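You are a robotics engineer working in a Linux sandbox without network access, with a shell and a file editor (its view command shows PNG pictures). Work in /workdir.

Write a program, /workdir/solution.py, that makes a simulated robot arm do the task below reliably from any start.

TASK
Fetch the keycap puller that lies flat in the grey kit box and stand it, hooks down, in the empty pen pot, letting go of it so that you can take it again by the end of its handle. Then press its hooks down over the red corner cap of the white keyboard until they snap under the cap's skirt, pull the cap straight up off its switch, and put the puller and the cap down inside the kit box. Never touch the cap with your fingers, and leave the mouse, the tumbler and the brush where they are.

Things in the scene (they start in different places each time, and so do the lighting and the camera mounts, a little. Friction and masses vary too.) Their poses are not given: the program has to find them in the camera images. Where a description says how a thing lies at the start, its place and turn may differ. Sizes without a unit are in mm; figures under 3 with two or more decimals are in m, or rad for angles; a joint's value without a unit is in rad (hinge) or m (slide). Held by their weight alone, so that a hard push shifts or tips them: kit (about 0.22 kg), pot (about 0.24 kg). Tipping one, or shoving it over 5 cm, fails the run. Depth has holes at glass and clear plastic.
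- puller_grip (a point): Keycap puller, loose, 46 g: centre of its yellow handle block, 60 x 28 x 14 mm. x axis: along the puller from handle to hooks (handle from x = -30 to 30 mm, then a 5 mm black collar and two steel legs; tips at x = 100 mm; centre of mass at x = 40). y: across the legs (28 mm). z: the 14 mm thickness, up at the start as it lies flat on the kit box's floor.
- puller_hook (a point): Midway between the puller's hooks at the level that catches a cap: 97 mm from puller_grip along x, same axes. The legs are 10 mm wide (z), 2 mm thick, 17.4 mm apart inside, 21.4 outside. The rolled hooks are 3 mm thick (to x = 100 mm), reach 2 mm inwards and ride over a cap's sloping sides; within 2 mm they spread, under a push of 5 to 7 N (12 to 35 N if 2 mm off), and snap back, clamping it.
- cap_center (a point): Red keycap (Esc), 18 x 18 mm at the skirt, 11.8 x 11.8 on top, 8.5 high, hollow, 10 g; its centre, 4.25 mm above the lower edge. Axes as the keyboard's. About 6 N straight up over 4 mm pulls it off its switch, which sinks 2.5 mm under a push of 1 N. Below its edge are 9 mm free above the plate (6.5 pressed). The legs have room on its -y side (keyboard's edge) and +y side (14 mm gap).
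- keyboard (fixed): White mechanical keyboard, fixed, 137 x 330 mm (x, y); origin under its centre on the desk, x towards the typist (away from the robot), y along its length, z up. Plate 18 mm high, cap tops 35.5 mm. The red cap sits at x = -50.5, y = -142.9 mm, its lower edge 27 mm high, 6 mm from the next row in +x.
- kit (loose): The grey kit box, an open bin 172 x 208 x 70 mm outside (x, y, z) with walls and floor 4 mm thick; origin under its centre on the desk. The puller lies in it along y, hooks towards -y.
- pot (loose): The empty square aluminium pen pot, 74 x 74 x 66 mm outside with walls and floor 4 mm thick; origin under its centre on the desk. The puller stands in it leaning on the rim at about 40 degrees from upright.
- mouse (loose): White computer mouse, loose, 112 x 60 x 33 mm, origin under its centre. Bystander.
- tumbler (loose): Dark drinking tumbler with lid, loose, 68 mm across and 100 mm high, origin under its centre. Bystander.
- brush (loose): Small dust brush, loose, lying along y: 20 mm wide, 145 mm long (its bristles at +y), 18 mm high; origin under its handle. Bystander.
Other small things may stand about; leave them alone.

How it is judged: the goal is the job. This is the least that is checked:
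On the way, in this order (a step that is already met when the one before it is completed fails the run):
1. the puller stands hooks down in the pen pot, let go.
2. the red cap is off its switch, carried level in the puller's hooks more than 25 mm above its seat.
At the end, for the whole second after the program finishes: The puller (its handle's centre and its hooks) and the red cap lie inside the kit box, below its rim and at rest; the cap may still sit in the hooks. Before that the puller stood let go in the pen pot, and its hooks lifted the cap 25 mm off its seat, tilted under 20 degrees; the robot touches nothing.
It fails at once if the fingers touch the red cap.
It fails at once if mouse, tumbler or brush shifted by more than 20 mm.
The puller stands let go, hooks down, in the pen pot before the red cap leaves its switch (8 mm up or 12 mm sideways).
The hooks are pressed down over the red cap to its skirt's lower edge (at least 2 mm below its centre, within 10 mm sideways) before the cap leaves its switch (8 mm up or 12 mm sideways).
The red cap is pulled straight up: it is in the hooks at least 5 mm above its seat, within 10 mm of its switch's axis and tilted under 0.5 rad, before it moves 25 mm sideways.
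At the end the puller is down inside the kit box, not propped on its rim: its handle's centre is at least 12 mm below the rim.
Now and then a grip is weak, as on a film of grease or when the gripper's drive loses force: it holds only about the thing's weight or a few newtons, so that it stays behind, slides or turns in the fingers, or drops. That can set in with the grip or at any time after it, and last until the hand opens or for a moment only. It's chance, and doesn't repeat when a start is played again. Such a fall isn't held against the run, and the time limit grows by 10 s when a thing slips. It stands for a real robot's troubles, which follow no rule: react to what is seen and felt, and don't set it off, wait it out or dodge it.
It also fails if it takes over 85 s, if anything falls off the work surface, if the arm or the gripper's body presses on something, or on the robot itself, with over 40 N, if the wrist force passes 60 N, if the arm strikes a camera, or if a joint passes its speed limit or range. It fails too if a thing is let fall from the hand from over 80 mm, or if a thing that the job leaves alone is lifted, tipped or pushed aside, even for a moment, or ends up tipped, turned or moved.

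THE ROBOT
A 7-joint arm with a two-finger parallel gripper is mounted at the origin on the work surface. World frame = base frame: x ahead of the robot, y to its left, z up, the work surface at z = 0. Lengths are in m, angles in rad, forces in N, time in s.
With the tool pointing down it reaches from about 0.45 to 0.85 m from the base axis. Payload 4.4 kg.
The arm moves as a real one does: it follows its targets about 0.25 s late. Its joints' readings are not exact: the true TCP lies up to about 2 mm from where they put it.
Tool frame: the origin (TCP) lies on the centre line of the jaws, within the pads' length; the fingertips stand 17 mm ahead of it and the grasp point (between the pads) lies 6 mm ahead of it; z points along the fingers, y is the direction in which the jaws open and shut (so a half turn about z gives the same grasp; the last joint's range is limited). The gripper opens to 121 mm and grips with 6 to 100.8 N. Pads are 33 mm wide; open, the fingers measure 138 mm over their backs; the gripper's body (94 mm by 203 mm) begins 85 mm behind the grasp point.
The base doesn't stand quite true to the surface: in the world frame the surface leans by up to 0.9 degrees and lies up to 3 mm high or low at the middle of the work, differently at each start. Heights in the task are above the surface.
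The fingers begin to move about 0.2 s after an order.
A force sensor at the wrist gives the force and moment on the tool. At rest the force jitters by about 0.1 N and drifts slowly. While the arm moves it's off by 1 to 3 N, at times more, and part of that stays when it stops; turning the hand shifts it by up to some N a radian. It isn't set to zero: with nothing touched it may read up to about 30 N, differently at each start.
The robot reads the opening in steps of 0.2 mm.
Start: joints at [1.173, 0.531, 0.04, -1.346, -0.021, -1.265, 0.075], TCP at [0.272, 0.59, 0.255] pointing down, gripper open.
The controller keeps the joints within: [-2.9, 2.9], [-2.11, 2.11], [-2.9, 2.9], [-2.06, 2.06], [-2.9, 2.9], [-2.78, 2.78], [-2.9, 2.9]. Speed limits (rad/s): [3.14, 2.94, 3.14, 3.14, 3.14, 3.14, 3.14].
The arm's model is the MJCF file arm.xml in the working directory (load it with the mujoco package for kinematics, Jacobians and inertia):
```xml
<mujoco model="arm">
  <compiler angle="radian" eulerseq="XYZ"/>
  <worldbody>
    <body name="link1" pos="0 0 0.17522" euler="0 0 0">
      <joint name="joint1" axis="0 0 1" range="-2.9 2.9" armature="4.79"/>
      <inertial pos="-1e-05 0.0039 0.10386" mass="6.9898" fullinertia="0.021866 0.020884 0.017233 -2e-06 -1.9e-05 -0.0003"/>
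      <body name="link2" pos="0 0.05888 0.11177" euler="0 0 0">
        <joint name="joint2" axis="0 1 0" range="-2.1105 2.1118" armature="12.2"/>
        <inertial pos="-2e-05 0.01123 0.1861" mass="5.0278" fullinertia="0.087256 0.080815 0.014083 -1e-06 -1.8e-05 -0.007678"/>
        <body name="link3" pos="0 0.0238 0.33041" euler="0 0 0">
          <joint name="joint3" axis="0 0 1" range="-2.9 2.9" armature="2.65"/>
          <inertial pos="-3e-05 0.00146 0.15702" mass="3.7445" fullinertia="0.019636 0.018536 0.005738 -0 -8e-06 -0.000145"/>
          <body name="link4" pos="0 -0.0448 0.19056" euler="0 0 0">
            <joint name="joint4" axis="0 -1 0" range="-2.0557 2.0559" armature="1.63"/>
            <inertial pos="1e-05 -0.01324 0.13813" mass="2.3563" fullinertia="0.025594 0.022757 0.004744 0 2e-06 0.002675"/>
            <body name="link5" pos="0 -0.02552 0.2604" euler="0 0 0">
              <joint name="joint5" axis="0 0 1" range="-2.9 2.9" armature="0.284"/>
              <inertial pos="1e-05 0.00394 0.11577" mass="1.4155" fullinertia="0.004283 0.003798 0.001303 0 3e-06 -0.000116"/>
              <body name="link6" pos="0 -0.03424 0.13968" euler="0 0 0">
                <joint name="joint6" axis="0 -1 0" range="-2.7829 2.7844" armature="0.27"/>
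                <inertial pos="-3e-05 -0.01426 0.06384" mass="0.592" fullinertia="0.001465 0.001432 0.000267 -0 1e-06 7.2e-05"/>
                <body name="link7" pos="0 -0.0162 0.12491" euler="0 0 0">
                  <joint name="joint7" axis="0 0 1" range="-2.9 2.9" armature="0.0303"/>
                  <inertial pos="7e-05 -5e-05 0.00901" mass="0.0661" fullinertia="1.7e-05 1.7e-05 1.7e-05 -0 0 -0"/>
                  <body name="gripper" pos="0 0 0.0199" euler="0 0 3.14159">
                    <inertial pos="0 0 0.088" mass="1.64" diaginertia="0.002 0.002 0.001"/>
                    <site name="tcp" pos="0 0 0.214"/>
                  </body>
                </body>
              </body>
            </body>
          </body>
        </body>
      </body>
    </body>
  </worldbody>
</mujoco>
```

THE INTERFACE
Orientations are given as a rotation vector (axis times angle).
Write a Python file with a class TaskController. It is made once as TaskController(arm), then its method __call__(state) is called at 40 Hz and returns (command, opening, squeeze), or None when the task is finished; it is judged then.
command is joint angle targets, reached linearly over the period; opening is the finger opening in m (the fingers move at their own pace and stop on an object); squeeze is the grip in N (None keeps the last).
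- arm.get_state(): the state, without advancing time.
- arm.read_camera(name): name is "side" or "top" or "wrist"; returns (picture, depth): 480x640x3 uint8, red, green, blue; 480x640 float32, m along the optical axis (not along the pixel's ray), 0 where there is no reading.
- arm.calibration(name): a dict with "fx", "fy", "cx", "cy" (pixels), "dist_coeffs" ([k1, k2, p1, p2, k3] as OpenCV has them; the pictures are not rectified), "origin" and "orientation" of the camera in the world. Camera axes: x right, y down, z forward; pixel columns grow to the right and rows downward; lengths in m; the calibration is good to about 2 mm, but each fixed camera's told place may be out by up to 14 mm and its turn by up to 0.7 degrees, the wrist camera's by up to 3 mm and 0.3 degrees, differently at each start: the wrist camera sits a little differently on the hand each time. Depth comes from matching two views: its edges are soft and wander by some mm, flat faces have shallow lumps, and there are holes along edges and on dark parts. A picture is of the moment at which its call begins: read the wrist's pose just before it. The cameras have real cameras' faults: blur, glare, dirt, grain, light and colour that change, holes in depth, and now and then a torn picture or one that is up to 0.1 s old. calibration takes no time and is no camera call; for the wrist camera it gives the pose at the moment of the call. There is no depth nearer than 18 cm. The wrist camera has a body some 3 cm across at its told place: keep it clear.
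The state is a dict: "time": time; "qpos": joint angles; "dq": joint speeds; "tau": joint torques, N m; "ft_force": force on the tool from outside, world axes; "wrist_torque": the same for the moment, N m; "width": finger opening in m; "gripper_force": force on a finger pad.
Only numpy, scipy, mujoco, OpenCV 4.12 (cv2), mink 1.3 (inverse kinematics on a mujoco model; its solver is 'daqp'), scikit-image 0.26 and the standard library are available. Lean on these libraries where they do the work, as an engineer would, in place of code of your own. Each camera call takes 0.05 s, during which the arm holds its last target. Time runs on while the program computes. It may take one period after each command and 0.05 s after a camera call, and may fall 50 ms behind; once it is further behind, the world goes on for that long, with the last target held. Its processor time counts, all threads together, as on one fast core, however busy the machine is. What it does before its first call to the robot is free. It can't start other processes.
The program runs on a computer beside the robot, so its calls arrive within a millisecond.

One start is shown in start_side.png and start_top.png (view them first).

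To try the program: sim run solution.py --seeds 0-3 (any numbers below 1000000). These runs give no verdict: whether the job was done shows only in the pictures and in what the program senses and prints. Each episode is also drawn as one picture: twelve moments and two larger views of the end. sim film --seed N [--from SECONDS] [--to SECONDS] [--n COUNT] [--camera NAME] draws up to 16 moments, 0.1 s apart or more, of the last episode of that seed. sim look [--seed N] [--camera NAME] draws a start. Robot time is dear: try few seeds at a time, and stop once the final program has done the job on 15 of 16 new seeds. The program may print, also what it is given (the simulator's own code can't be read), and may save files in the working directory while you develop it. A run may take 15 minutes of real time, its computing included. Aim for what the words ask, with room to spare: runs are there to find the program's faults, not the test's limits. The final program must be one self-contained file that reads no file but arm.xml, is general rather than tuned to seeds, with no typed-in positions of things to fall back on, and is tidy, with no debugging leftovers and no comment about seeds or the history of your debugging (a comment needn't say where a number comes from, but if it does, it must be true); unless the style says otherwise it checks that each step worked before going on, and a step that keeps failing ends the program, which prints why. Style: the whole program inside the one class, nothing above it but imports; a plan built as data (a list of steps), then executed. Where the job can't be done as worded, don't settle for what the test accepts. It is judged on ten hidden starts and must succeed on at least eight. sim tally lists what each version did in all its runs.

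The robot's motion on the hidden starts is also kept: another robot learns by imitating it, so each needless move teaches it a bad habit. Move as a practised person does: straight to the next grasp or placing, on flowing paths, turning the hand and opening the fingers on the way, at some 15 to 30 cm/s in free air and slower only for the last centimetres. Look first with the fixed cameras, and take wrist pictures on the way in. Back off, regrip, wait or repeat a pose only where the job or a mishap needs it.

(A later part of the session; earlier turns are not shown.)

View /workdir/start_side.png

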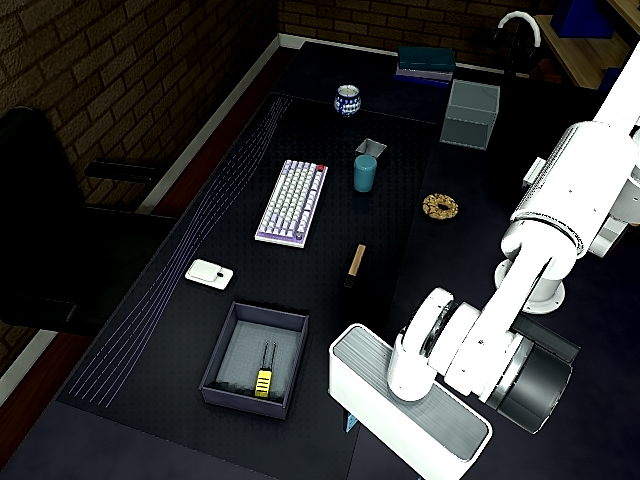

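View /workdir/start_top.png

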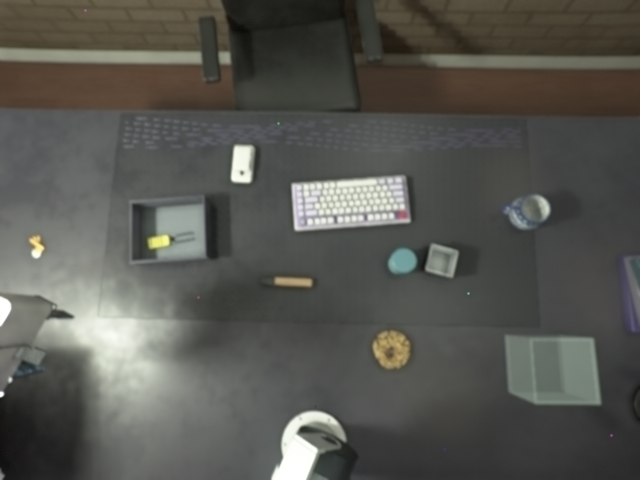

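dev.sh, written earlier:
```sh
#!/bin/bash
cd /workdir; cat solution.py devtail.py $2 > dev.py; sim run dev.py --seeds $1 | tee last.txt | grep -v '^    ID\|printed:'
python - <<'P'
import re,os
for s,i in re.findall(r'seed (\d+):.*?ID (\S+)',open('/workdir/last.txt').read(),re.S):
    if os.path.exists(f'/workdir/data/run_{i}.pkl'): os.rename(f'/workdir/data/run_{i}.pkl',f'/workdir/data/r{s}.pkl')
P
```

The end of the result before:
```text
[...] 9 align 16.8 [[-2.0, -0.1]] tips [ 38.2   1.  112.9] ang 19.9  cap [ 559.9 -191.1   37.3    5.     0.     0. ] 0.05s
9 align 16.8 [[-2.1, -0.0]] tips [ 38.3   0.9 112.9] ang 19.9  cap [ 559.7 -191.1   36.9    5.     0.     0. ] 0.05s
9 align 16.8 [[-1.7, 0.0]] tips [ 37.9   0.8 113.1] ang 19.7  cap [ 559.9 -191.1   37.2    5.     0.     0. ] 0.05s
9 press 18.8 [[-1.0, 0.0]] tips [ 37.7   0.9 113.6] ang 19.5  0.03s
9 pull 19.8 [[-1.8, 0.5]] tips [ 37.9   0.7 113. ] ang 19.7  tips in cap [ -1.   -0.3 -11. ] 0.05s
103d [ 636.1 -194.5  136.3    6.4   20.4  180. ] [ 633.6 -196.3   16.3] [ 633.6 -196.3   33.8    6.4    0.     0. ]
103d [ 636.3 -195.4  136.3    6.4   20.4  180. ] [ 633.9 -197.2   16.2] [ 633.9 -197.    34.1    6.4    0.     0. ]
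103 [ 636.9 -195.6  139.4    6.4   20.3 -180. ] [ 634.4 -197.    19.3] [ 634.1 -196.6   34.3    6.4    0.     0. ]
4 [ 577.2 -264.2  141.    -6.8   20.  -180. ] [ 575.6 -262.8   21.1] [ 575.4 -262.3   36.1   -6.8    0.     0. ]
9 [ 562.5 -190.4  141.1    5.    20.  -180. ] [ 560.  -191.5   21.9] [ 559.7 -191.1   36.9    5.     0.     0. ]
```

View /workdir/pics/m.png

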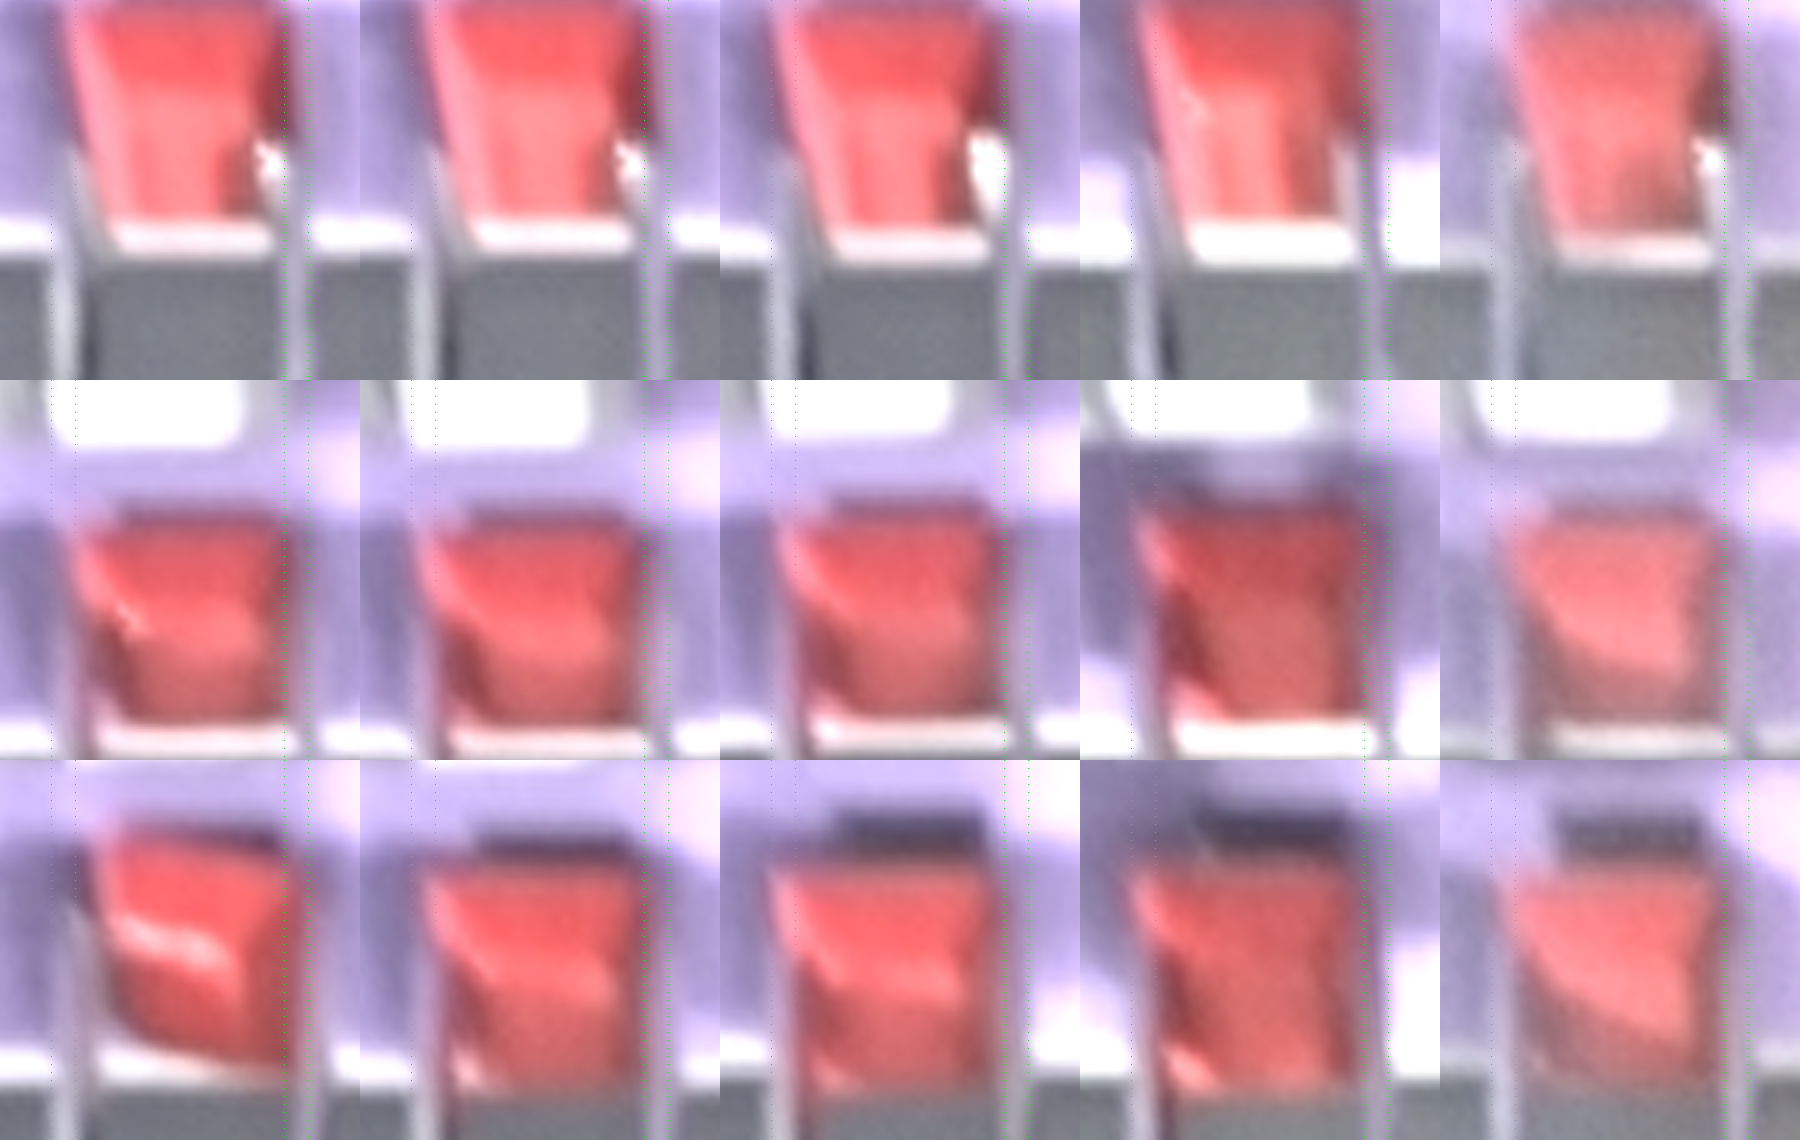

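```bash
cd /workdir && cat solution.py
```

```bash
cd /workdir && cat fits.py bias.py dev.sh util.py; ls data; sim tally
```

```text
from collections import Counter, deque
from itertools import chain, product
from types import SimpleNamespace

import cv2
import mink
import mujoco
import numpy as np
from scipy.ndimage import map_coordinates
from scipy.optimize import least_squares
from scipy.spatial.transform import Rotation


class TaskController:
    """Pulls the red keycap with the puller, which is regripped by way of the pen pot.

    Poses are 4x4 matrices. The hand is steered in "coords": x, y, z, yaw, pitch, roll,
    where zero pitch and roll point it down and pitch turns it about the jaws' axis.
    Each step of the plan is a generator that yields once per control period.
    """

    PLAN = ["survey", "fetch", "stand", "regrip", "align", "press", "pull", "stow", "inspect"]
    RECOVERY = {  # the puller's situation after a fault: the steps that finish the job from there
        "unseen": PLAN,
        "lost": ["search"],
        "lying": PLAN[1:],
        "held askew": PLAN[2:],
        "in pot": PLAN[3:],
        "held by end": PLAN[4:],
        "upright": ["retake"] + PLAN[5:],
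    }
    RECOVERY_WITH_CAP = {  # the same once the cap is off its switch
        "lost": ["search"],
        "lying": ["fetch", "stow", "inspect"],
        "in pot": ["regrip", "stow", "inspect"],
        "upright": ["retake", "pull", "stow", "inspect"],
        "held by end": ["stow", "inspect"],
        "stowed": ["inspect"],
    }
    TRIES = 4

    DT = 0.025
    TRAVEL, NEAR, CREEP = 0.28, 0.16, 0.035  # m/s
    TURN = 1.7  # rad/s
    UP = np.array([0.0, 0.0, 1.0])
    CELL, GRID_CORNER, GRID_SHAPE = 0.004, np.array([0.2, -0.7]), (175, 350)  # map of the arm's reach

    KIT = np.array([0.172, 0.208, 0.070])
    POT = np.array([0.074, 0.074, 0.066])
    KEYBOARD = np.array([0.137, 0.330, 0.0355])
    WALL = 0.004
    CAP_TOP = np.array([-0.0505, -0.1429, 0.0355])  # in the keyboard's frame
    HANDLE = np.array([0.030, 0.014, 0.007])  # half sizes
    ROUNDING = 0.003  # of the handle's edges
    GROOVES = (-0.02, -0.01, 0.0, 0.01)  # the dark lines across the handle
    TIPS = np.array([0.100, 0.0, 0.0])  # in the puller's frame
    LEAN = np.radians(39)  # of the puller as it is let go in the pot
    PRESS = 0.0155  # tips below the cap's top: past the sunken skirt, short of the plate
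    TRIM = np.array([0.0003, -0.0005, 0.0])  # offsets the sighting's bias and the arm's drift as it reverses
    FAIR_FIT, GOOD_FIT = 1.45, 1.7  # out of 2: half for the handle's outline, half for the legs

    GRASP_POINT = np.array([0.0, 0.0, 0.006])  # in the tool frame
    WIDE, AJAR, EMPTY = 0.06, 0.046, 0.011  # openings: out of the view, clear of the handle, thinner than it
    HAND_PARTS = [  # centres and half sizes of boxes round the fingers, the body, the camera and the wrist
        ([0, 0, -0.031], [0.017, 0.032, 0.048]),
        ([0, 0, -0.147], [0.047, 0.102, 0.068]),
        ([0.069, 0.021, -0.195], [0.02, 0.02, 0.02]),
        ([0, 0, -0.33], [0.09, 0.09, 0.11]),
    ]

    class Fault(Exception):
        """A step did not work: why, and the situation to recover from (None if there is no way on)."""

        def __init__(self, why, situation=None):
            super().__init__(why)
            self.situation = situation

    def __init__(self, arm):
        cv2.setNumThreads(1)
        self.arm = arm
        self.model = mujoco.MjModel.from_xml_path("arm.xml")
        self.model.jnt_range[:] += [0.025, -0.025]
        self.config = mink.Configuration(self.model)
        self.tool_task = mink.FrameTask("tcp", "site", position_cost=1.0, orientation_cost=0.2)
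        self.posture_task = mink.PostureTask(self.model, cost=0.004)
        self.limits = [mink.ConfigurationLimit(self.model),
                       mink.VelocityLimit(self.model, {f"joint{i}": 2.3 for i in range(1, 8)})]
        self.window = np.hanning(15)[1:-1] / np.hanning(15).sum()
        self.recent = deque(maxlen=len(self.window))  # the latest targets, which the window smooths
        self.jaw_offset = 0.0  # tool y at which the wrist camera sees the middle of the jaws
        self.roll = 0.0  # a quarter turn if the puller shows a narrow face where its pose has +z
        self.held = None  # the puller's pose in the tool frame
        self.stood = False  # the puller has stood in the pot
        self.misses = 0  # how often the hooks have come up without the cap
        self.cap_off = False
        self.program = self.execute()

    def __call__(self, state):
        self.state = state
        try:
            next(self.program)
        except StopIteration:
            return None
        self.recent.append(self.target)
        self.joints = self.step_joints(self.joints, self.pose_of(self.window @ self.recent), self.DT)
        return self.joints, self.opening, self.squeeze

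    def execute(self):
        """Works through the plan; a fault replaces what is left of it with a recovery plan."""
        self.joints = np.array(self.state["qpos"])
        self.opening, self.squeeze = self.state["width"], None
        self.halt()
        steps, faults = list(self.PLAN), Counter()
        while steps:
            step = steps.pop(0)
            try:
                for _ in getattr(self, step)():
                    yield
                    if self.held is not None and self.state["width"] < self.EMPTY:
                        self.puller, self.held = self.hand() @ self.held, None
                        self.halt()
                        raise self.Fault("the puller has left the fingers", "lost")
            except self.Fault as fault:
                faults[step, fault.situation] += 1
                if fault.situation is None or faults[step, fault.situation] >= self.TRIES:
                    print(f"Giving up at '{step}': {fault}.")
                    return
                steps = list((self.RECOVERY_WITH_CAP if self.cap_off else self.RECOVERY)[fault.situation])
                print(f"{self.state['time']:.1f} s, '{step}': {fault}; going on with '{steps[0]}'.")
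        print("Done: the puller and the cap lie in the kit box.")

    # ---------------------------------------------------------------- steps

    def survey(self):
        """Finds everything roughly with the fixed cameras."""
        top = self.look("top")
        heights = self.map_desk(top)
        keyboard = self.match_box(heights, self.KEYBOARD, hollow=False)
        self.kit = self.match_box(heights, self.KIT, hollow=True)
        self.pot = self.match_box(heights, self.POT, hollow=True)
        if any(pose is None for pose in (keyboard, self.kit, self.pot)):
            raise self.Fault("the keyboard, the kit box or the pot is not to be seen", "unseen")
        self.cap = keyboard @ self.frame(self.CAP_TOP)
        self.puller = self.spot_handle(top, self.kit[:3, 3], 0.12)
        if self.puller is None:
            side = self.look("side")
            kit = self.fit_bin(side, self.kit, self.KIT)
            self.puller = self.spot_handle(side, (self.kit if kit is None else kit)[:3, 3], 0.12)
        if self.puller is None:
            self.puller = self.kit
            raise self.Fault("the fixed cameras show no puller in the kit box", "lost")
        yield

    def fetch(self):
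        """Takes the lying puller across its handle."""
        self.opening = self.WIDE
        grasp = self.choose(self.flat_grasps())[0]
        yield from self.glide(self.raised(grasp, 0.12) @ self.frame([-0.035, 0, 0]))
        yield from self.settle(0.004)
        view = self.locate_puller("lying")
        if self.inside(self.kit, self.KIT, self.puller[:3, 3]):
            kit = self.fit_bin(view, self.kit, self.KIT)
            self.kit = self.kit if kit is None else kit
        clutter = self.clutter(view)
        rough, grasp = grasp, self.choose(self.flat_grasps(), clutter)[0]
        if self.clearance(grasp, clutter) < -0.005:
            raise self.Fault("there is no room for the hand where the puller lies")
        self.opening = self.AJAR
        if rough[:3, 0] @ grasp[:3, 0] < 0.9:
            yield from self.glide(self.raised(grasp, 0.11))
        yield from self.glide(self.raised(grasp, 0.08), self.NEAR)
        yield from self.glide(self.raised(grasp, 0.014), self.NEAR)
        if (yield from self.feel([grasp], self.CREEP, 6.0)):
            yield from self.glide(self.raised(self.hand(), 0.002), self.CREEP)
        yield from self.grip(45)
        yield from self.glide(self.raised(grasp, 0.09))

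    def stand(self):
        """Leans the puller in the pot, hooks down, and lets go."""
        over = self.choose(self.pot_placings())[0]
        yield from self.carry(over)
        yield from self.settle(0.004)
        view = self.check_hold()
        pot = self.fit_bin(view, self.pot, self.POT)
        if pot is None:
            raise self.Fault("the wrist camera shows no pot", "held askew")
        self.tall[:, :2] += (pot - self.pot)[:2, 3]  # the top camera misplaces its neighbours alike
        self.pot = pot
        side = max(self.pot_sides(), key=lambda pose: pose[:3, 0] @ over[:3, 0])
        axis = (view.hand @ self.held)[:3, 0]
        lean = np.arctan2(axis @ side[:3, 0], -axis[2])
        swung = lean < 0.8 * self.LEAN  # if it hangs in the fingers, it is set down first and then leant over
        leans = np.linspace(max(lean, 0), self.LEAN, 5) if swung else [self.LEAN]
        first, *arc = (self.holding(self.leaning(side, angle)) for angle in leans)
        way_in = side[:3, :3] @ [-0.022, 0, 0.085]
        for share in (1.0, 0.15):
            yield from self.glide(self.frame(share * way_in) @ first, self.NEAR)
        yield from self.feel([first], self.CREEP, 5.0)
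        yield from self.feel(arc, 2 * self.CREEP, 10.0)
        self.puller = self.leaning(side, self.LEAN)
        yield from self.release(self.AJAR + 0.004)

    def regrip(self):
        """Checks that the puller stands in the pot, and draws it out by the end of its handle."""
        yield from self.glide(self.end_grasp(self.puller, 0.045), self.NEAR)
        yield from self.settle(0.003)
        self.locate_puller("in pot")
        self.stood = True
        grasp = self.end_grasp(self.puller)
        yield from self.glide(self.end_grasp(self.puller, 0.025), self.NEAR)
        yield from self.feel([grasp], 2 * self.CREEP, 6.0)
        yield from self.grip(70)
        yield from self.glide(self.frame(0.06 * self.UP - 0.03 * self.puller[:3, 0]) @ grasp, self.NEAR)

    def align(self):
        """Centres the hooks just over the cap: a millimetre to one side and only one of them catches."""
        self.check_end_hold()
        yield from self.carry(self.over_cap(0.035))
        yield from self.settle(0.004)
        for looks in (1, 3, 3, 3):
            offset = self.sight_cap(looks)
            if offset is None:
                continue
            if np.linalg.norm(offset - 0.005 * self.UP) < 0.004:
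                yield from self.glide(self.over_cap(0.004), self.CREEP)
                return
            yield from self.glide(self.over_cap(0.005), 0.1)
            yield from self.settle(0.002)
        raise self.Fault("the red cap is not seen steadily", "held by end")

    def press(self):
        """Pushes the hooks down the cap's sides until they snap under its skirt."""
        resting = self.state["ft_force"][2]
        blocked = yield from self.feel([self.over_cap(-self.PRESS)], 0.014, 14.0, within=0.0005)
        if not blocked and self.state["ft_force"][2] - resting > 1.5:  # still riding on the skirt
            blocked = yield from self.feel([self.over_cap(-self.PRESS - 0.002)], 0.006, 5.0, within=0.0005)
        self.check_hold()
        if self.hook_depth() < 0.0105:
            if not blocked and self.on_cap():
                raise self.Fault("the puller slid up in the fingers", "upright")
            yield from self.back_off()

    def pull(self):
        """Draws the cap straight up off its switch."""
        start = self.pose_of(self.target)
        if not self.cap_off:
            yield from self.glide(self.raised(start, self.hook_depth()), 0.025)
            yield from self.settle(0.002)
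            self.check_cap()
        yield from self.glide(self.raised(start, 0.06), self.NEAR)

    def stow(self):
        """Sets the hooks on the kit's floor, lowers the handle in an eased grip, and lets go."""
        yield from self.carry(self.choose(self.kit_placings())[0])
        yield from self.settle(0.03)
        self.check_hold()
        over, first, *arc = self.choose(self.kit_placings())
        yield from self.glide(over, self.NEAR)
        yield from self.glide(self.raised(first, 0.012), self.NEAR)
        yield from self.glide(first, self.CREEP)
        self.squeeze = 6
        yield from self.feel(arc, 0.08, 10.0)
        self.puller = self.frame(self.hand()[:3, 3], self.target[3])
        yield from self.release(self.AJAR)
        yield from self.glide(self.raised(self.hand(), 0.07))
        yield from self.glide(self.raised(arc[-1], 0.12) @ self.frame([-0.025, 0, 0]))

    def inspect(self):
        """Checks that the puller and the cap lie in the kit box."""
        yield from self.settle(0.003)
        view = self.locate_puller("lying")
        if not self.stowed():
            raise self.Fault("the puller is not down in the kit box", "lying")
        views = chain([view], map(self.look, ("wrist", "side", "top")))
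        if not any(self.inside(self.kit, self.KIT, place) for seen in views for place, _, _ in self.red_patches(seen)):
            raise self.Fault("the cap is not to be seen in the kit box")

    def search(self):
        """Finds a puller that was dropped or left behind, and takes up the job from there."""
        self.opening, self.held = self.WIDE, None
        yield from self.glide(self.raised(self.pose_of(self.target), max(0.17 - self.target[2], 0.02)))
        yield from self.settle()
        places = self.places_to_look()
        while not (self.find_puller(self.look()) or self.find_puller(self.look())):
            place = next(places, None)
            if place is None:
                raise self.Fault("the puller is nowhere to be seen")
            height = self.tall[np.linalg.norm(self.tall[:, :2] - place, axis=1) < 0.18, 2].max(initial=0.13) + 0.06
            above = self.pose_of([*place, height, self.target[3], 0, 0])
            yield from self.glide(above @ self.frame([-0.055, 0, 0]))
            yield from self.settle(0.004)
        situation = "stowed" if self.cap_off and self.stowed() else self.situation()
        raise self.Fault(f"the puller is found {situation}", situation)

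    def places_to_look(self):
        """Likely places for the puller, each followed by wherever the fixed cameras then see a handle."""
        last, spotted = self.puller[:3, 3], []
        for likely in (self.puller, self.kit, self.pot, self.cap):
            yield likely[:2, 3]
            for name in ("top", "side"):
                spot = self.spot_handle(self.look(name), last, 0.3)
                if spot is not None and all(np.linalg.norm(spot[:2, 3] - old) > 0.05 for old in spotted):
< truncated lines 303-766 >
...le, points, outline

    def spot_handle(self, view, near, radius):
        """Rough pose of a lying puller from a handle-sized yellow patch, hooks taken to be towards `near`."""
        least, best = 0.03, None
        for mask, outline in self.yellow_blobs(view, 50):
            depths = view.depth[mask & (view.depth > 0)]
            if len(depths) < 10:
                continue
            rays = np.c_[self.rays(view, outline), np.ones(len(outline))] @ view.pose[:3, :3].T
            drop = np.median(depths) * rays[:, 2].mean()
            edge = view.pose[:2, 3] + rays[:, :2] * drop / rays[:, 2:]
            centre, sides, angle = cv2.minAreaRect(np.float32(edge))
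            misfit = abs(max(sides) - 0.06) + abs(min(sides) - 0.028)
            height = max(view.pose[2, 3] + drop - self.HANDLE[2], self.HANDLE[2])
            if misfit < least and np.linalg.norm(near[:2] - centre) < radius and height < 0.15:
                yaw = np.radians(angle + 90 * (sides[1] > sides[0]))
                yaw += np.pi * ((near[:2] - centre) @ [np.cos(yaw), np.sin(yaw)] < 0)
                least, best = misfit, self.frame([*centre, height], yaw)
        return best

    def puller_evidence(self, view, cut):
        """For the likeliest yellow patches: outline, surface points, and thin things around (the legs)."""
        found = [(self.cloud(view, cv2.erode(np.uint8(mask), np.ones((5, 5))) > 0), outline)
                 for mask, outline in self.yellow_blobs(view, 200, cut)]
        found = [(np.median(points, axis=0), points, outline) for points, outline in found
                 if len(points) > 20 and np.linalg.norm(points.std(axis=0)) < 0.027]
        depth = np.where(view.depth > 0, view.depth, 1.0)
        thin = self.cloud(view, cv2.morphologyEx(depth, cv2.MORPH_BLACKHAT, np.ones((15, 15))) > 0.005)
        found.sort(key=lambda item: np.linalg.norm(item[0] - self.puller[:3, 3]))
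        for middle, points, outline in found[:2]:
            yield SimpleNamespace(middle=middle, surface=points[::len(points) // 100 + 1],
                                  outline=self.rays(view, outline[::len(outline) // 100 + 1]),
                                  thin=thin[np.linalg.norm(thin - middle, axis=1) < 0.13])

    def outline_misfit(self, view, outline, corners):
        """How far outline rays pass outside (+) or inside (-) a convex solid, in m at the solid."""
        local = self.into(view.pose, corners)
        flat = local[:, :2] / local[:, 2:]
        hull = flat[cv2.convexHull(np.float32(flat), returnPoints=False)[:, 0]]
        normals = (np.roll(hull, -1, axis=0) - hull) @ [[0, -1], [1, 0]]
        normals /= np.linalg.norm(normals, axis=1, keepdims=True)
        return (outline @ normals.T - np.sum(hull * normals, axis=1)).max(axis=1) * local[:, 2].mean()

    def handle_distance(self, pose, points):
        return self.box_distance(self.into(pose, points), self.HANDLE - self.ROUNDING) - self.ROUNDING

    def leg_distance(self, pose, points):
        folded = np.abs(self.into(pose, points) - [0.0675, 0, 0]) - [0, 0.0097, 0]
        return self.box_distance(folded, [0.0325, 0.0015, 0.005])

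    def fit_puller(self, view, seen, guess, roll):
        """Score and pose of the puller's shape fitted to the evidence."""
        signs = np.array(list(product((-1, 1), repeat=3)))
        corners = np.vstack([signs * (self.HANDLE - 0.5 * self.ROUNDING * (1 - axis)) for axis in np.eye(3)])
        rolled = self.frame(roll=roll)

        def moved(change):
            step = self.frame(0.01 * change[:3])
            step[:3, :3] = Rotation.from_rotvec(0.2 * change[3:]).as_matrix()
            return guess @ step @ rolled

        def misfit(change, legs):
            pose = moved(change)
            edge = self.outline_misfit(view, seen.outline, self.out_of(pose, corners))
            return np.r_[np.where(edge > 0, 0.6 * edge, 0.0009 * np.tanh(edge / 0.0015)),  # inside may be hidden
                         self.handle_distance(pose, seen.surface), self.leg_distance(pose, legs), 0.001 * change]

        change = np.zeros(6)
        for gate in (-1, 0.003):  # first the handle alone, then with the legs
            pose = moved(change)
            along = self.into(pose, seen.thin)[:, 0]
            legs = seen.thin[(self.leg_distance(pose, seen.thin) < gate) & (along > 0.045) & (along < 0.095)]
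            change = least_squares(misfit, change, args=(legs[::len(legs) // 100 + 1],), loss="soft_l1",
                                   f_scale=0.0015, max_nfev=12, ftol=1e-3, gtol=None).x
        pose = moved(change)
        edge = self.outline_misfit(view, seen.outline, self.out_of(pose, corners))
        x, y, z = self.into(pose, seen.thin).T
        on_legs, between = self.leg_distance(pose, seen.thin) < 0.001, np.hypot(2 * y, z - 0.006) < 0.007
        legs_seen = np.mean(np.histogram(x[on_legs], 10, (0.04, 0.1))[0] > 0)
        legs_seen -= np.mean(np.histogram(x[between], 10, (0.04, 0.1))[0] > 2) ** 2
        astray = np.mean(edge > 0.003) + np.mean(np.abs(self.handle_distance(pose, seen.surface)) > 0.0025)
        return np.mean(np.abs(edge) < 0.002) + legs_seen - 2 * astray, pose @ rolled.T

    def find_puller(self, view):
        """Looks for the free puller in a wrist view, however it lies, and notes its pose. True if it is found."""
        for seen in chain(self.puller_evidence(view, 0.45), self.puller_evidence(view, 0.8)):  # 0.8 drops reflections
            eye = view.pose[:3, 3]
            normal = np.linalg.eigh(np.cov(seen.surface.T))[1][:, 0]
            normal *= np.sign(normal @ (eye - seen.middle))
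            rays = np.c_[seen.outline, np.ones(len(seen.outline))] @ view.pose[:3, :3].T
            face = eye + rays * ((seen.middle - eye) @ normal / np.minimum(rays @ normal, -0.1))[:, None]
            length = np.cross(normal, np.linalg.eigh(np.cov(face.T))[1][:, 1])
            length /= np.linalg.norm(length)
            turns = [self.puller[:3, :3]] + [np.c_[axis, np.cross(normal, axis), normal] for axis in (length, -length)]
            fits = []
            for roll, turn in product((0.0, np.pi / 2), turns):
                start = self.frame(face.mean(axis=0) - self.HANDLE[1 if roll else 2] * turn[:, 2])
                start[:3, :3] = turn
                fits.append((*self.fit_puller(view, seen, start, roll), roll))
                if fits[-1][0] > self.GOOD_FIT:
                    break
            score, pose, roll = max(fits, key=lambda fit: fit[0])
            if score > self.FAIR_FIT:
                facing = self.UP + 0.4 * view.hand[:3, 0]
                quarters = round(np.arctan2(-pose[:3, 1] @ facing, pose[:3, 2] @ facing) / (np.pi / 2))
                self.puller = pose @ self.frame(roll=quarters * np.pi / 2)
                self.roll = np.pi / 2 - roll if quarters % 2 else roll
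                return True
        return False

    def fit_hold(self, view):
        """The held puller's pose in the tool frame, or None.

        It can only slide and turn flat between the pads, and in that plane its handle's face is a straight line.
        """
        cloud = self.into(view.hand, self.cloud(view, view.depth < 0.315))
        points = cloud[np.abs(cloud[:, 1] - self.jaw_offset) < 0.0045][:, ::2] - self.GRASP_POINT[::2]
        points = points[np.linalg.norm(points, axis=1) < 0.07]
        if len(points) < 30:
            return None

        def line_at(angle):
            """The fullest line of points at an angle to the fingers, and how much length it covers."""
            across = points @ [np.cos(angle), -np.sin(angle)]
            counts, edges = np.histogram(across, 60, (-0.025, 0.035))
            on = np.abs(across - edges[np.argmax(counts[1:] + counts[:-1]) + 1]) < 0.0012
            filled = np.histogram(points[on] @ [np.sin(angle), np.cos(angle)], 70, (-0.07, 0.07))[0]
            return np.minimum(filled, 8).sum(), angle, on

        _, angle, on = max(map(line_at, np.radians(np.arange(-30, 125, 1.5))), key=lambda line: line[0])
        for _ in range(2):
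            along, across = points @ [np.sin(angle), np.cos(angle)], points @ [np.cos(angle), -np.sin(angle)]
            collar = np.percentile(along[on], 99)
            face = on & (along < collar - 0.008) & (along > collar - 0.06)
            if face.sum() < 12:
                return None
            slope, level = np.polyfit(along[face], across[face], 1)
            on = np.abs(across - level - slope * along + 0.0005) < 0.0018
            angle += slope
        axes = self.frame(self.GRASP_POINT + [0, self.jaw_offset, 0], 0, angle - np.pi / 2, np.pi)
        collar += 0.003 * np.cos(angle) ** 2  # depth loses the end of a face that it sees at a slant
        held = axes @ self.frame([collar - 0.0345, 0, level - self.HANDLE[1 if self.roll else 2]])
        if self.roll or angle < 0:
            return held
        x, y, z = self.into(held, cloud).T
        legs = (x > 0.055) & (x < 0.085) & (np.abs(np.abs(y) - 0.0095) < 0.004) & (np.abs(z) < 0.01)
        front = (x > 0.014) & (x < 0.028) & (np.abs(y) < 0.02) & (np.abs(z - 0.006) < 0.003)
        if front.sum() > 30:
            sides = np.percentile(y[front], [3, 97])
            if abs(np.ptp(sides) - 0.026) < 0.0025:
                held = held @ self.frame([0, sides.mean(), 0])
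        if legs.sum() > 30:  # the legs' upper edges fix the angle better than the short handle does
            held = held @ self.frame(pitch=(0.005 - np.percentile(z[legs], 78)) / 0.07)
        return np.linalg.inv(view.hand) @ self.sharpen(view, view.hand @ held)

    def sharpen(self, view, puller):
        """Slides a puller's pose onto its grooves and its legs' edges, which are crisper than colour or depth."""
        shifts = np.linspace(-0.0045, 0.0045, 61)
        grooves = [([x, -0.008, 0.007], [x, 0.008, 0.007]) for x in self.GROOVES]
        before, on, after = (self.brightness(view, puller, grooves, np.outer(shifts + step, [1, 0, 0]))
                             for step in (-0.0025, 0, 0.0025))
        darkness = ((before + after) / 2 - on).mean(axis=(1, 2))
        if darkness.max() > 4:
            puller = puller @ self.frame([shifts[darkness.argmax()], 0, 0])
        shifts = np.linspace(-0.0008, 0.0008, 17)  # under half a leg's thickness, so that no edge passes for the next
        edges = [([0.04, y, z], [0.092, y, z]) for y, z in (
            (-0.0107, 0.005), (-0.0087, 0.005), (-0.0087, -0.005), (0.0087, 0.005), (0.0107, 0.005), (0.0107, -0.005))]
        left, right = (self.brightness(view, puller, edges, np.outer(shifts + step, [0, 1, 0]))
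                       for step in (-0.0004, 0.0004))
        return puller @ self.frame([0, shifts[np.abs(right - left).mean(axis=(1, 2)).argmax()], 0])

    def brightness(self, view, pose, lines, shifts):
        """Brightness along lines given in a pose's frame, indexed by shift, line and place on the line."""
        points = np.array([np.linspace(*line, 12) for line in lines]) + shifts[:, None, None]
        pixels = self.pixels(view, self.out_of(pose, points.reshape(-1, 3)))
        return map_coordinates(view.rgb[..., 1], pixels.T[::-1], order=1).reshape(points.shape[:3])

    def clutter(self, view):
        """Points on whatever rises beside the lying puller."""
        smooth = cv2.morphologyEx(view.depth, cv2.MORPH_GRADIENT, np.ones((3, 3))) < 0.012
        points = self.cloud(view, smooth, every=7)
        local = self.into(self.puller, points)
        beside = self.box_distance(local - [0.035, 0, 0], [0.065, 0.014, 0.014])
        beyond_hand = self.into(view.hand, points)[:, 2] > 0.03
        return points[(beside > 0.004) & (beside < 0.15) & (local[:, 2] > 0) & beyond_hand]

    def key_rows(self, view, cap):
        """By how much the keyboard's rows are turned from a pose of the cap."""
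        x, y = np.mgrid[-0.02:0.1:0.001, 0:0.16:0.003]
        pixels = self.pixels(view, self.out_of(cap, np.c_[x.ravel(), y.ravel(), np.zeros(x.size)]))
        flat = cv2.remap(view.rgb[..., 1], np.float32(pixels).reshape(*x.shape, 2), None, cv2.INTER_LINEAR,
                         borderMode=cv2.BORDER_REPLICATE)
        edges = np.gradient(flat, axis=0)

        def sharpness(yaw):
            shear = np.array([[1, 0, 0], [3 * np.tan(yaw), 1, 0]])
            return np.sum(cv2.warpAffine(edges, shear, edges.shape[::-1]).sum(axis=1) ** 2)

        return max(np.radians(np.arange(-7.9, 8, 0.2)), key=sharpness)

    def fit_cap(self, view):
        """Pose of the middle of the seated cap's top in a wrist view, or None."""
        shape = np.array([[x * half, y * half, z] for half, z in ((0.0059, 0), (0.009, -0.0085))
                          for x, y in product((-1, 1), repeat=2)])

        def misfit(shift, pose, rays):
            return 1000 * self.outline_misfit(view, rays, self.out_of(pose, shape + [*shift, 0]))

        for middle, points, outline in self.red_patches(view):
            if np.linalg.norm(middle - self.cap[:3, 3]) > 0.06:
                continue
            pose, rays = self.frame(middle, self.yaw_of(self.cap)), self.rays(view, outline[::3])
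            pose = pose @ self.frame(yaw=self.key_rows(view, pose))
            for _ in range(2):
                central = np.argsort(np.linalg.norm(points[:, :2] - pose[:2, 3], axis=1))[:len(points) // 4]
                pose[2, 3] = np.median(points[central, 2])
                fit = least_squares(misfit, np.zeros(2), args=(pose, rays), loss="soft_l1")
                pose = pose @ self.frame([*fit.x, 0])
            if np.median(np.abs(fit.fun)) < 1.2:
                return pose
        return None

    # ---------------------------------------------------------------- geometry

    @staticmethod
    def frame(place=(0, 0, 0), yaw=0.0, pitch=0.0, roll=0.0):
        pose = np.eye(4)
        pose[:3, 3] = place
        if yaw or pitch or roll:
            pose[:3, :3] = Rotation.from_euler("ZYX", [yaw, pitch, roll]).as_matrix()
        return pose

    def raised(self, pose, height):
        return self.frame(height * self.UP) @ pose

    @staticmethod
    def gap(pose, other):
        """Distance between two poses, a turn counting as it would move the puller's tips."""
        return np.linalg.norm((pose - other)[:3] * [0.08, 0.08, 0.08, 1])

    @staticmethod
    def yaw_of(pose):
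        return np.arctan2(pose[1, 0], pose[0, 0])

    @staticmethod
    def wrapped(angle):
        return (angle + np.pi) % (2 * np.pi) - np.pi

    @staticmethod
    def into(pose, points):
        return (points - pose[:3, 3]) @ pose[:3, :3]

    @staticmethod
    def out_of(pose, points):
        return points @ pose[:3, :3].T + pose[:3, 3]

    @staticmethod
    def box_distance(points, half):
        """Signed distance of points from a box centred on the origin."""
        excess = np.abs(points) - half
        return np.linalg.norm(np.maximum(excess, 0), axis=1) + np.minimum(excess.max(axis=1), 0)
```

```text
from util import *
import sys
from itertools import product
from solution import TaskController as C
ims=[]
for seed in sys.argv[1:]:
  L=load(seed)
  for v in L['views']:
    if v.name!='wrist': continue
    c=C(None);c.__dict__.update({k:x for k,x in v.ctx.items() if x is not None});sc=[];f=c.fit_puller
    def g(*a): r=f(*a);sc.append(round(float(r[0]),2));return r
    sh=c.sharpen
    def g2(v,p): r=sh(v,p);sc.append(((np.linalg.inv(p)@r)[:2,3]*1e3).round(1).tolist());return r
    c.sharpen=g2;c.fit_puller=g;t=time.process_time();x=''
    if c.held is None: T=c.puller if not c.find_puller(v) else c.puller;x='free %s'%six(T)
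    else:
        h=c.fit_hold(v);T=v.hand@(c.held if h is None else h)
        if h is not None: x='tips %s ang %.1f (was %s)'%((c.out_of(h,c.TIPS)*1e3).round(1),np.degrees(np.arctan2(h[0,0],h[2,0])),(c.out_of(c.held,c.TIPS)*1e3).round(1))
    if v.step in('hook','align'): x+=' cap %s'%six(c.fit_cap(v))
    if v.step in('pull',):
        k=c.fit_cap(v)
        if k is not None: x+=' tips in cap %s'%(c.into(k,c.out_of(T,c.TIPS))*1e3).round(1)
    if v.step in('stand','regrip'): x+=' pot %s'%six(c.fit_bin(v,c.pot,c.POT))
    print(seed,v.step,'%.1f'%v.t,sc,x,'%.2fs'%(time.process_time()-t))
    im=cv2.resize(v.rgb[90:320,210:380,::-1].astype(np.uint8),None,fx=1.4,fy=1.4);T=T@c.frame(roll=c.roll)
    P=np.r_[np.array(list(product((-1,1),(-1,1),(1,))))*c.HANDLE,[[.1,.0097,.005],[.1,-.0097,.005]]]
    for p in c.pixels(v,c.out_of(T,P)): cv2.circle(im,tuple(np.clip((p-[210,90]+.5)*1.4,-999,999).astype(int).tolist()),1,(255,0,255),-1)
    cv2.putText(im,'%s %s %.1f'%(seed,v.step,v.t),(3,15),0,.5,(0,200,0));ims.append(im)
while len(ims)%9: ims.append(ims[0]*0)
cv2.imwrite('pics/m.png',np.vstack([np.hstack(ims[i:i+9]) for i in range(0,len(ims),9)]))
from util import *
from solution import TaskController as C
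from scipy.ndimage import map_coordinates,gaussian_filter1d
import sys
def ctl(v): k=C(None);k.__dict__.update({a:x for a,x in v.ctx.items() if x is not None});return k
def prof(c,v,K,img,xs,ys,z):
    X,Y=np.meshgrid(xs,ys);p=c.pixels(v,c.out_of(K,np.c_[X.ravel(),Y.ravel(),np.full(X.size,z)]));return map_coordinates(img,p.T[::-1],order=1).reshape(X.shape).mean(1)
def cues(v,K):
    c=ctl(v);k=c.fit_cap(v);o=[c.into(K,k[:3,3])[1]]
    r,g,b=cv2.split(v.rgb);ys=np.arange(-.014,.014,.00005)
    p=prof(c,v,K,(r-g)/(r+g+10),np.linspace(.002,.007,8),ys,-.0085);hi=p[abs(ys)<.006].mean();L=ys[p>(hi+p[:30].mean())/2].min();Rr=ys[p>(hi+p[-30:].mean())/2].max();o.append((L+Rr)/2)
    ys=np.arange(-.028,-.010,.00005);p=prof(c,v,K,g,np.linspace(0,.03,30),ys,-.0175);d=gaussian_filter1d(p,10,order=1);i=d[:200].argmax();j=i+d[i:i+140].argmin();o+=[ys[i]+.0221,ys[j]+.0181]
    P=c.into(K,c.cloud(v));m=(abs(P[:,0]-.003)<.004)&(abs(P[:,1])<.013)&(P[:,2]>-.005)&(P[:,2]<.002);o.append(P[m,1].mean())
    return np.array(o)*1e3
np.set_printoptions(precision=1,sign=' ',floatmode='fixed');E=[]
for s in sys.argv[1:]:
    L=load(s);V=[v for v in L['views'] if v.name=='wrist']
    for i,v in enumerate(V):
        if v.step!='pull' or V[i-1].step!='press' or V[i-2].step!='align': continue
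        c=ctl(v);a,b=ctl(V[i-1]).fit_cap(V[i-1]),c.fit_cap(v);K=v.ctx['cap']
        if a is None or b is None or b[2,3]-K[2,3]<.003 or K[2,3]>.06: continue
        e=-(c.into(v.hand,b[:3,3])[1]-c.into(V[i-1].hand,a[:3,3])[1])*1e3
        hy=np.mean([ctl(u).fit_hold(u)[1,3] for u in(V[i-3],V[i-2],v)]);h=v.ctx['held'].copy();h[1,3]=hy
        tip=c.into(K,c.out_of(V[i-1].hand@h,c.TIPS))[1]*1e3;true=tip-e
        tr=[x[1] for x in L['trace'] if V[i-2].t<x[1]['time']<V[i-1].t+.3];W=np.array([np.r_[x['ft_force'],x['wrist_torque']] for x in tr]);dW=W[-8:].mean(0)-W[20:32].mean(0)
        E.append(np.r_[cues(V[i-3],K)-true,cues(V[i-2],K)-true]);print(s.rjust(5),'offset %5.1f'%e,'Fy %5.1f Mx %5.2f'%(dW[1],dW[3]),E[-1][:5],E[-1][5:])
print('hull, ratio, rim out, rim in, depth\nmean',np.mean(E,0),'\nstd ',np.std(E,0))
#!/bin/bash
cd /workdir; cat solution.py devtail.py $2 > dev.py; sim run dev.py --seeds $1 | tee last.txt | grep -v '^    ID\|printed:'
python - <<'P'
import re,os
for s,i in re.findall(r'seed (\d+):.*?ID (\S+)',open('/workdir/last.txt').read(),re.S):
    if os.path.exists(f'/workdir/data/run_{i}.pkl'): os.rename(f'/workdir/data/run_{i}.pkl',f'/workdir/data/r{s}.pkl')
P
import numpy as np, cv2, pickle
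from scipy.spatial.transform import Rotation as R
def cloud(cal,depth):
    K=np.array([[cal['fx'],0,cal['cx']],[0,cal['fy'],cal['cy']],[0,0,1]])
    u,v=np.meshgrid(np.arange(640),np.arange(480))
    xy=cv2.undistortPoints(np.stack([u,v],-1).reshape(-1,1,2).astype(np.float32),K,cal['dist_coeffs']).reshape(480,640,2)
    P=np.dstack([xy,np.ones((480,640))])*depth[...,None]
    return P@R.from_rotvec(cal['orientation']).as_matrix().T+cal['origin']
def hcol(z,ok,lo=-0.02,hi=0.12):
    im=cv2.applyColorMap(np.clip((z-lo)/(hi-lo)*255,0,255).astype(np.uint8),cv2.COLORMAP_TURBO); im[~ok]=0; return im
from types import SimpleNamespace as NS
import time
np.set_printoptions(precision=4,suppress=True,linewidth=200)
class Fake:
    def __init__(s,L): s.L=L
    def get_state(s): return s.st
    def calibration(s,n): return s.L[n][0]
    def read_camera(s,n): return s.L[n][1:3]
def six(T): return None if T is None else np.r_[T[:3,3]*1000,R.from_matrix(T[:3,:3]).as_euler('ZYX',degrees=True)].round(1)
def load(s):
    L=pickle.load(open(f'/workdir/data/r{s}.pkl','rb'))
    L['views']=[NS(**{**v,'rgb':v['rgb'].astype(np.float32)}) for v in L['views']]
    return L
r0.pkl
r1.pkl
r103.pkl
r103d.pkl
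r11.pkl
r12.pkl
r14.pkl
r2.pkl
r2d.pkl
r3.pkl
r3d.pkl
r4.pkl
r5.pkl
r5d.pkl
r6.pkl
r6d.pkl
r7.pkl
r8.pkl
r8d.pkl
r9.pkl
s0.pkl
s1.pkl
s2.pkl
s3.pkl
t10.pkl
t7.pkl
t9.pkl
versions 1-1: 4 runs
version 2, tour.py: 3 runs, on seeds 7,9-10; peak wrist force 2 N, highest fall 0 mm, largest shift of a thing to be left alone 0 mm
version 3, dev.py: 1 runs, on seeds 0; peak wrist force 4 N, highest fall 5 mm, largest shift of a thing to be left alone 0 mm
version 4, dev.py: 3 runs, on seeds 1,7,11; peak wrist force 5 N, highest fall 8 mm, largest shift of a thing to be left alone 0 mm
version 5, dev.py: 5 runs, on seeds 2-6; peak wrist force 5 N, highest fall 8 mm, largest shift of a thing to be left alone 0 mm
version 6, dev.py: 4 runs, on seeds 2-4,6; peak wrist force 5 N, highest fall 154 mm, largest shift of a thing to be left alone 0 mm
version 7, dev.py: 4 runs, on seeds 2-5; peak wrist force 22 N, highest fall 147 mm, largest shift of a thing to be left alone 13 mm
version 8, dev.py: 1 runs, on seeds 8; peak wrist force 20 N, highest fall 5 mm, largest shift of a thing to be left alone 0 mm
version 9, dev.py: 3 runs, on seeds 9,12,14; peak wrist force 5 N, highest fall 6 mm, largest shift of a thing to be left alone 0 mm
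version 10, solution.py: 4 runs, on seeds 100-103; peak wrist force 5 N, highest fall 8 mm, largest shift of a thing to be left alone 0 mm
version 11, dev.py: 1 runs, on seeds 103; peak wrist force 5 N, highest fall 5 mm, largest shift of a thing to be left alone 0 mm
version 12, dev.py: 2 runs, on seeds 2,103; peak wrist force 9 N, highest fall 42 mm, largest shift of a thing to be left alone 0 mm
version 13, dev.py: 3 runs, on seeds 4,9,103; peak wrist force 5 N, highest fall 5 mm, largest shift of a thing to be left alone 0 mm
The program as it stands hasn't run.
```

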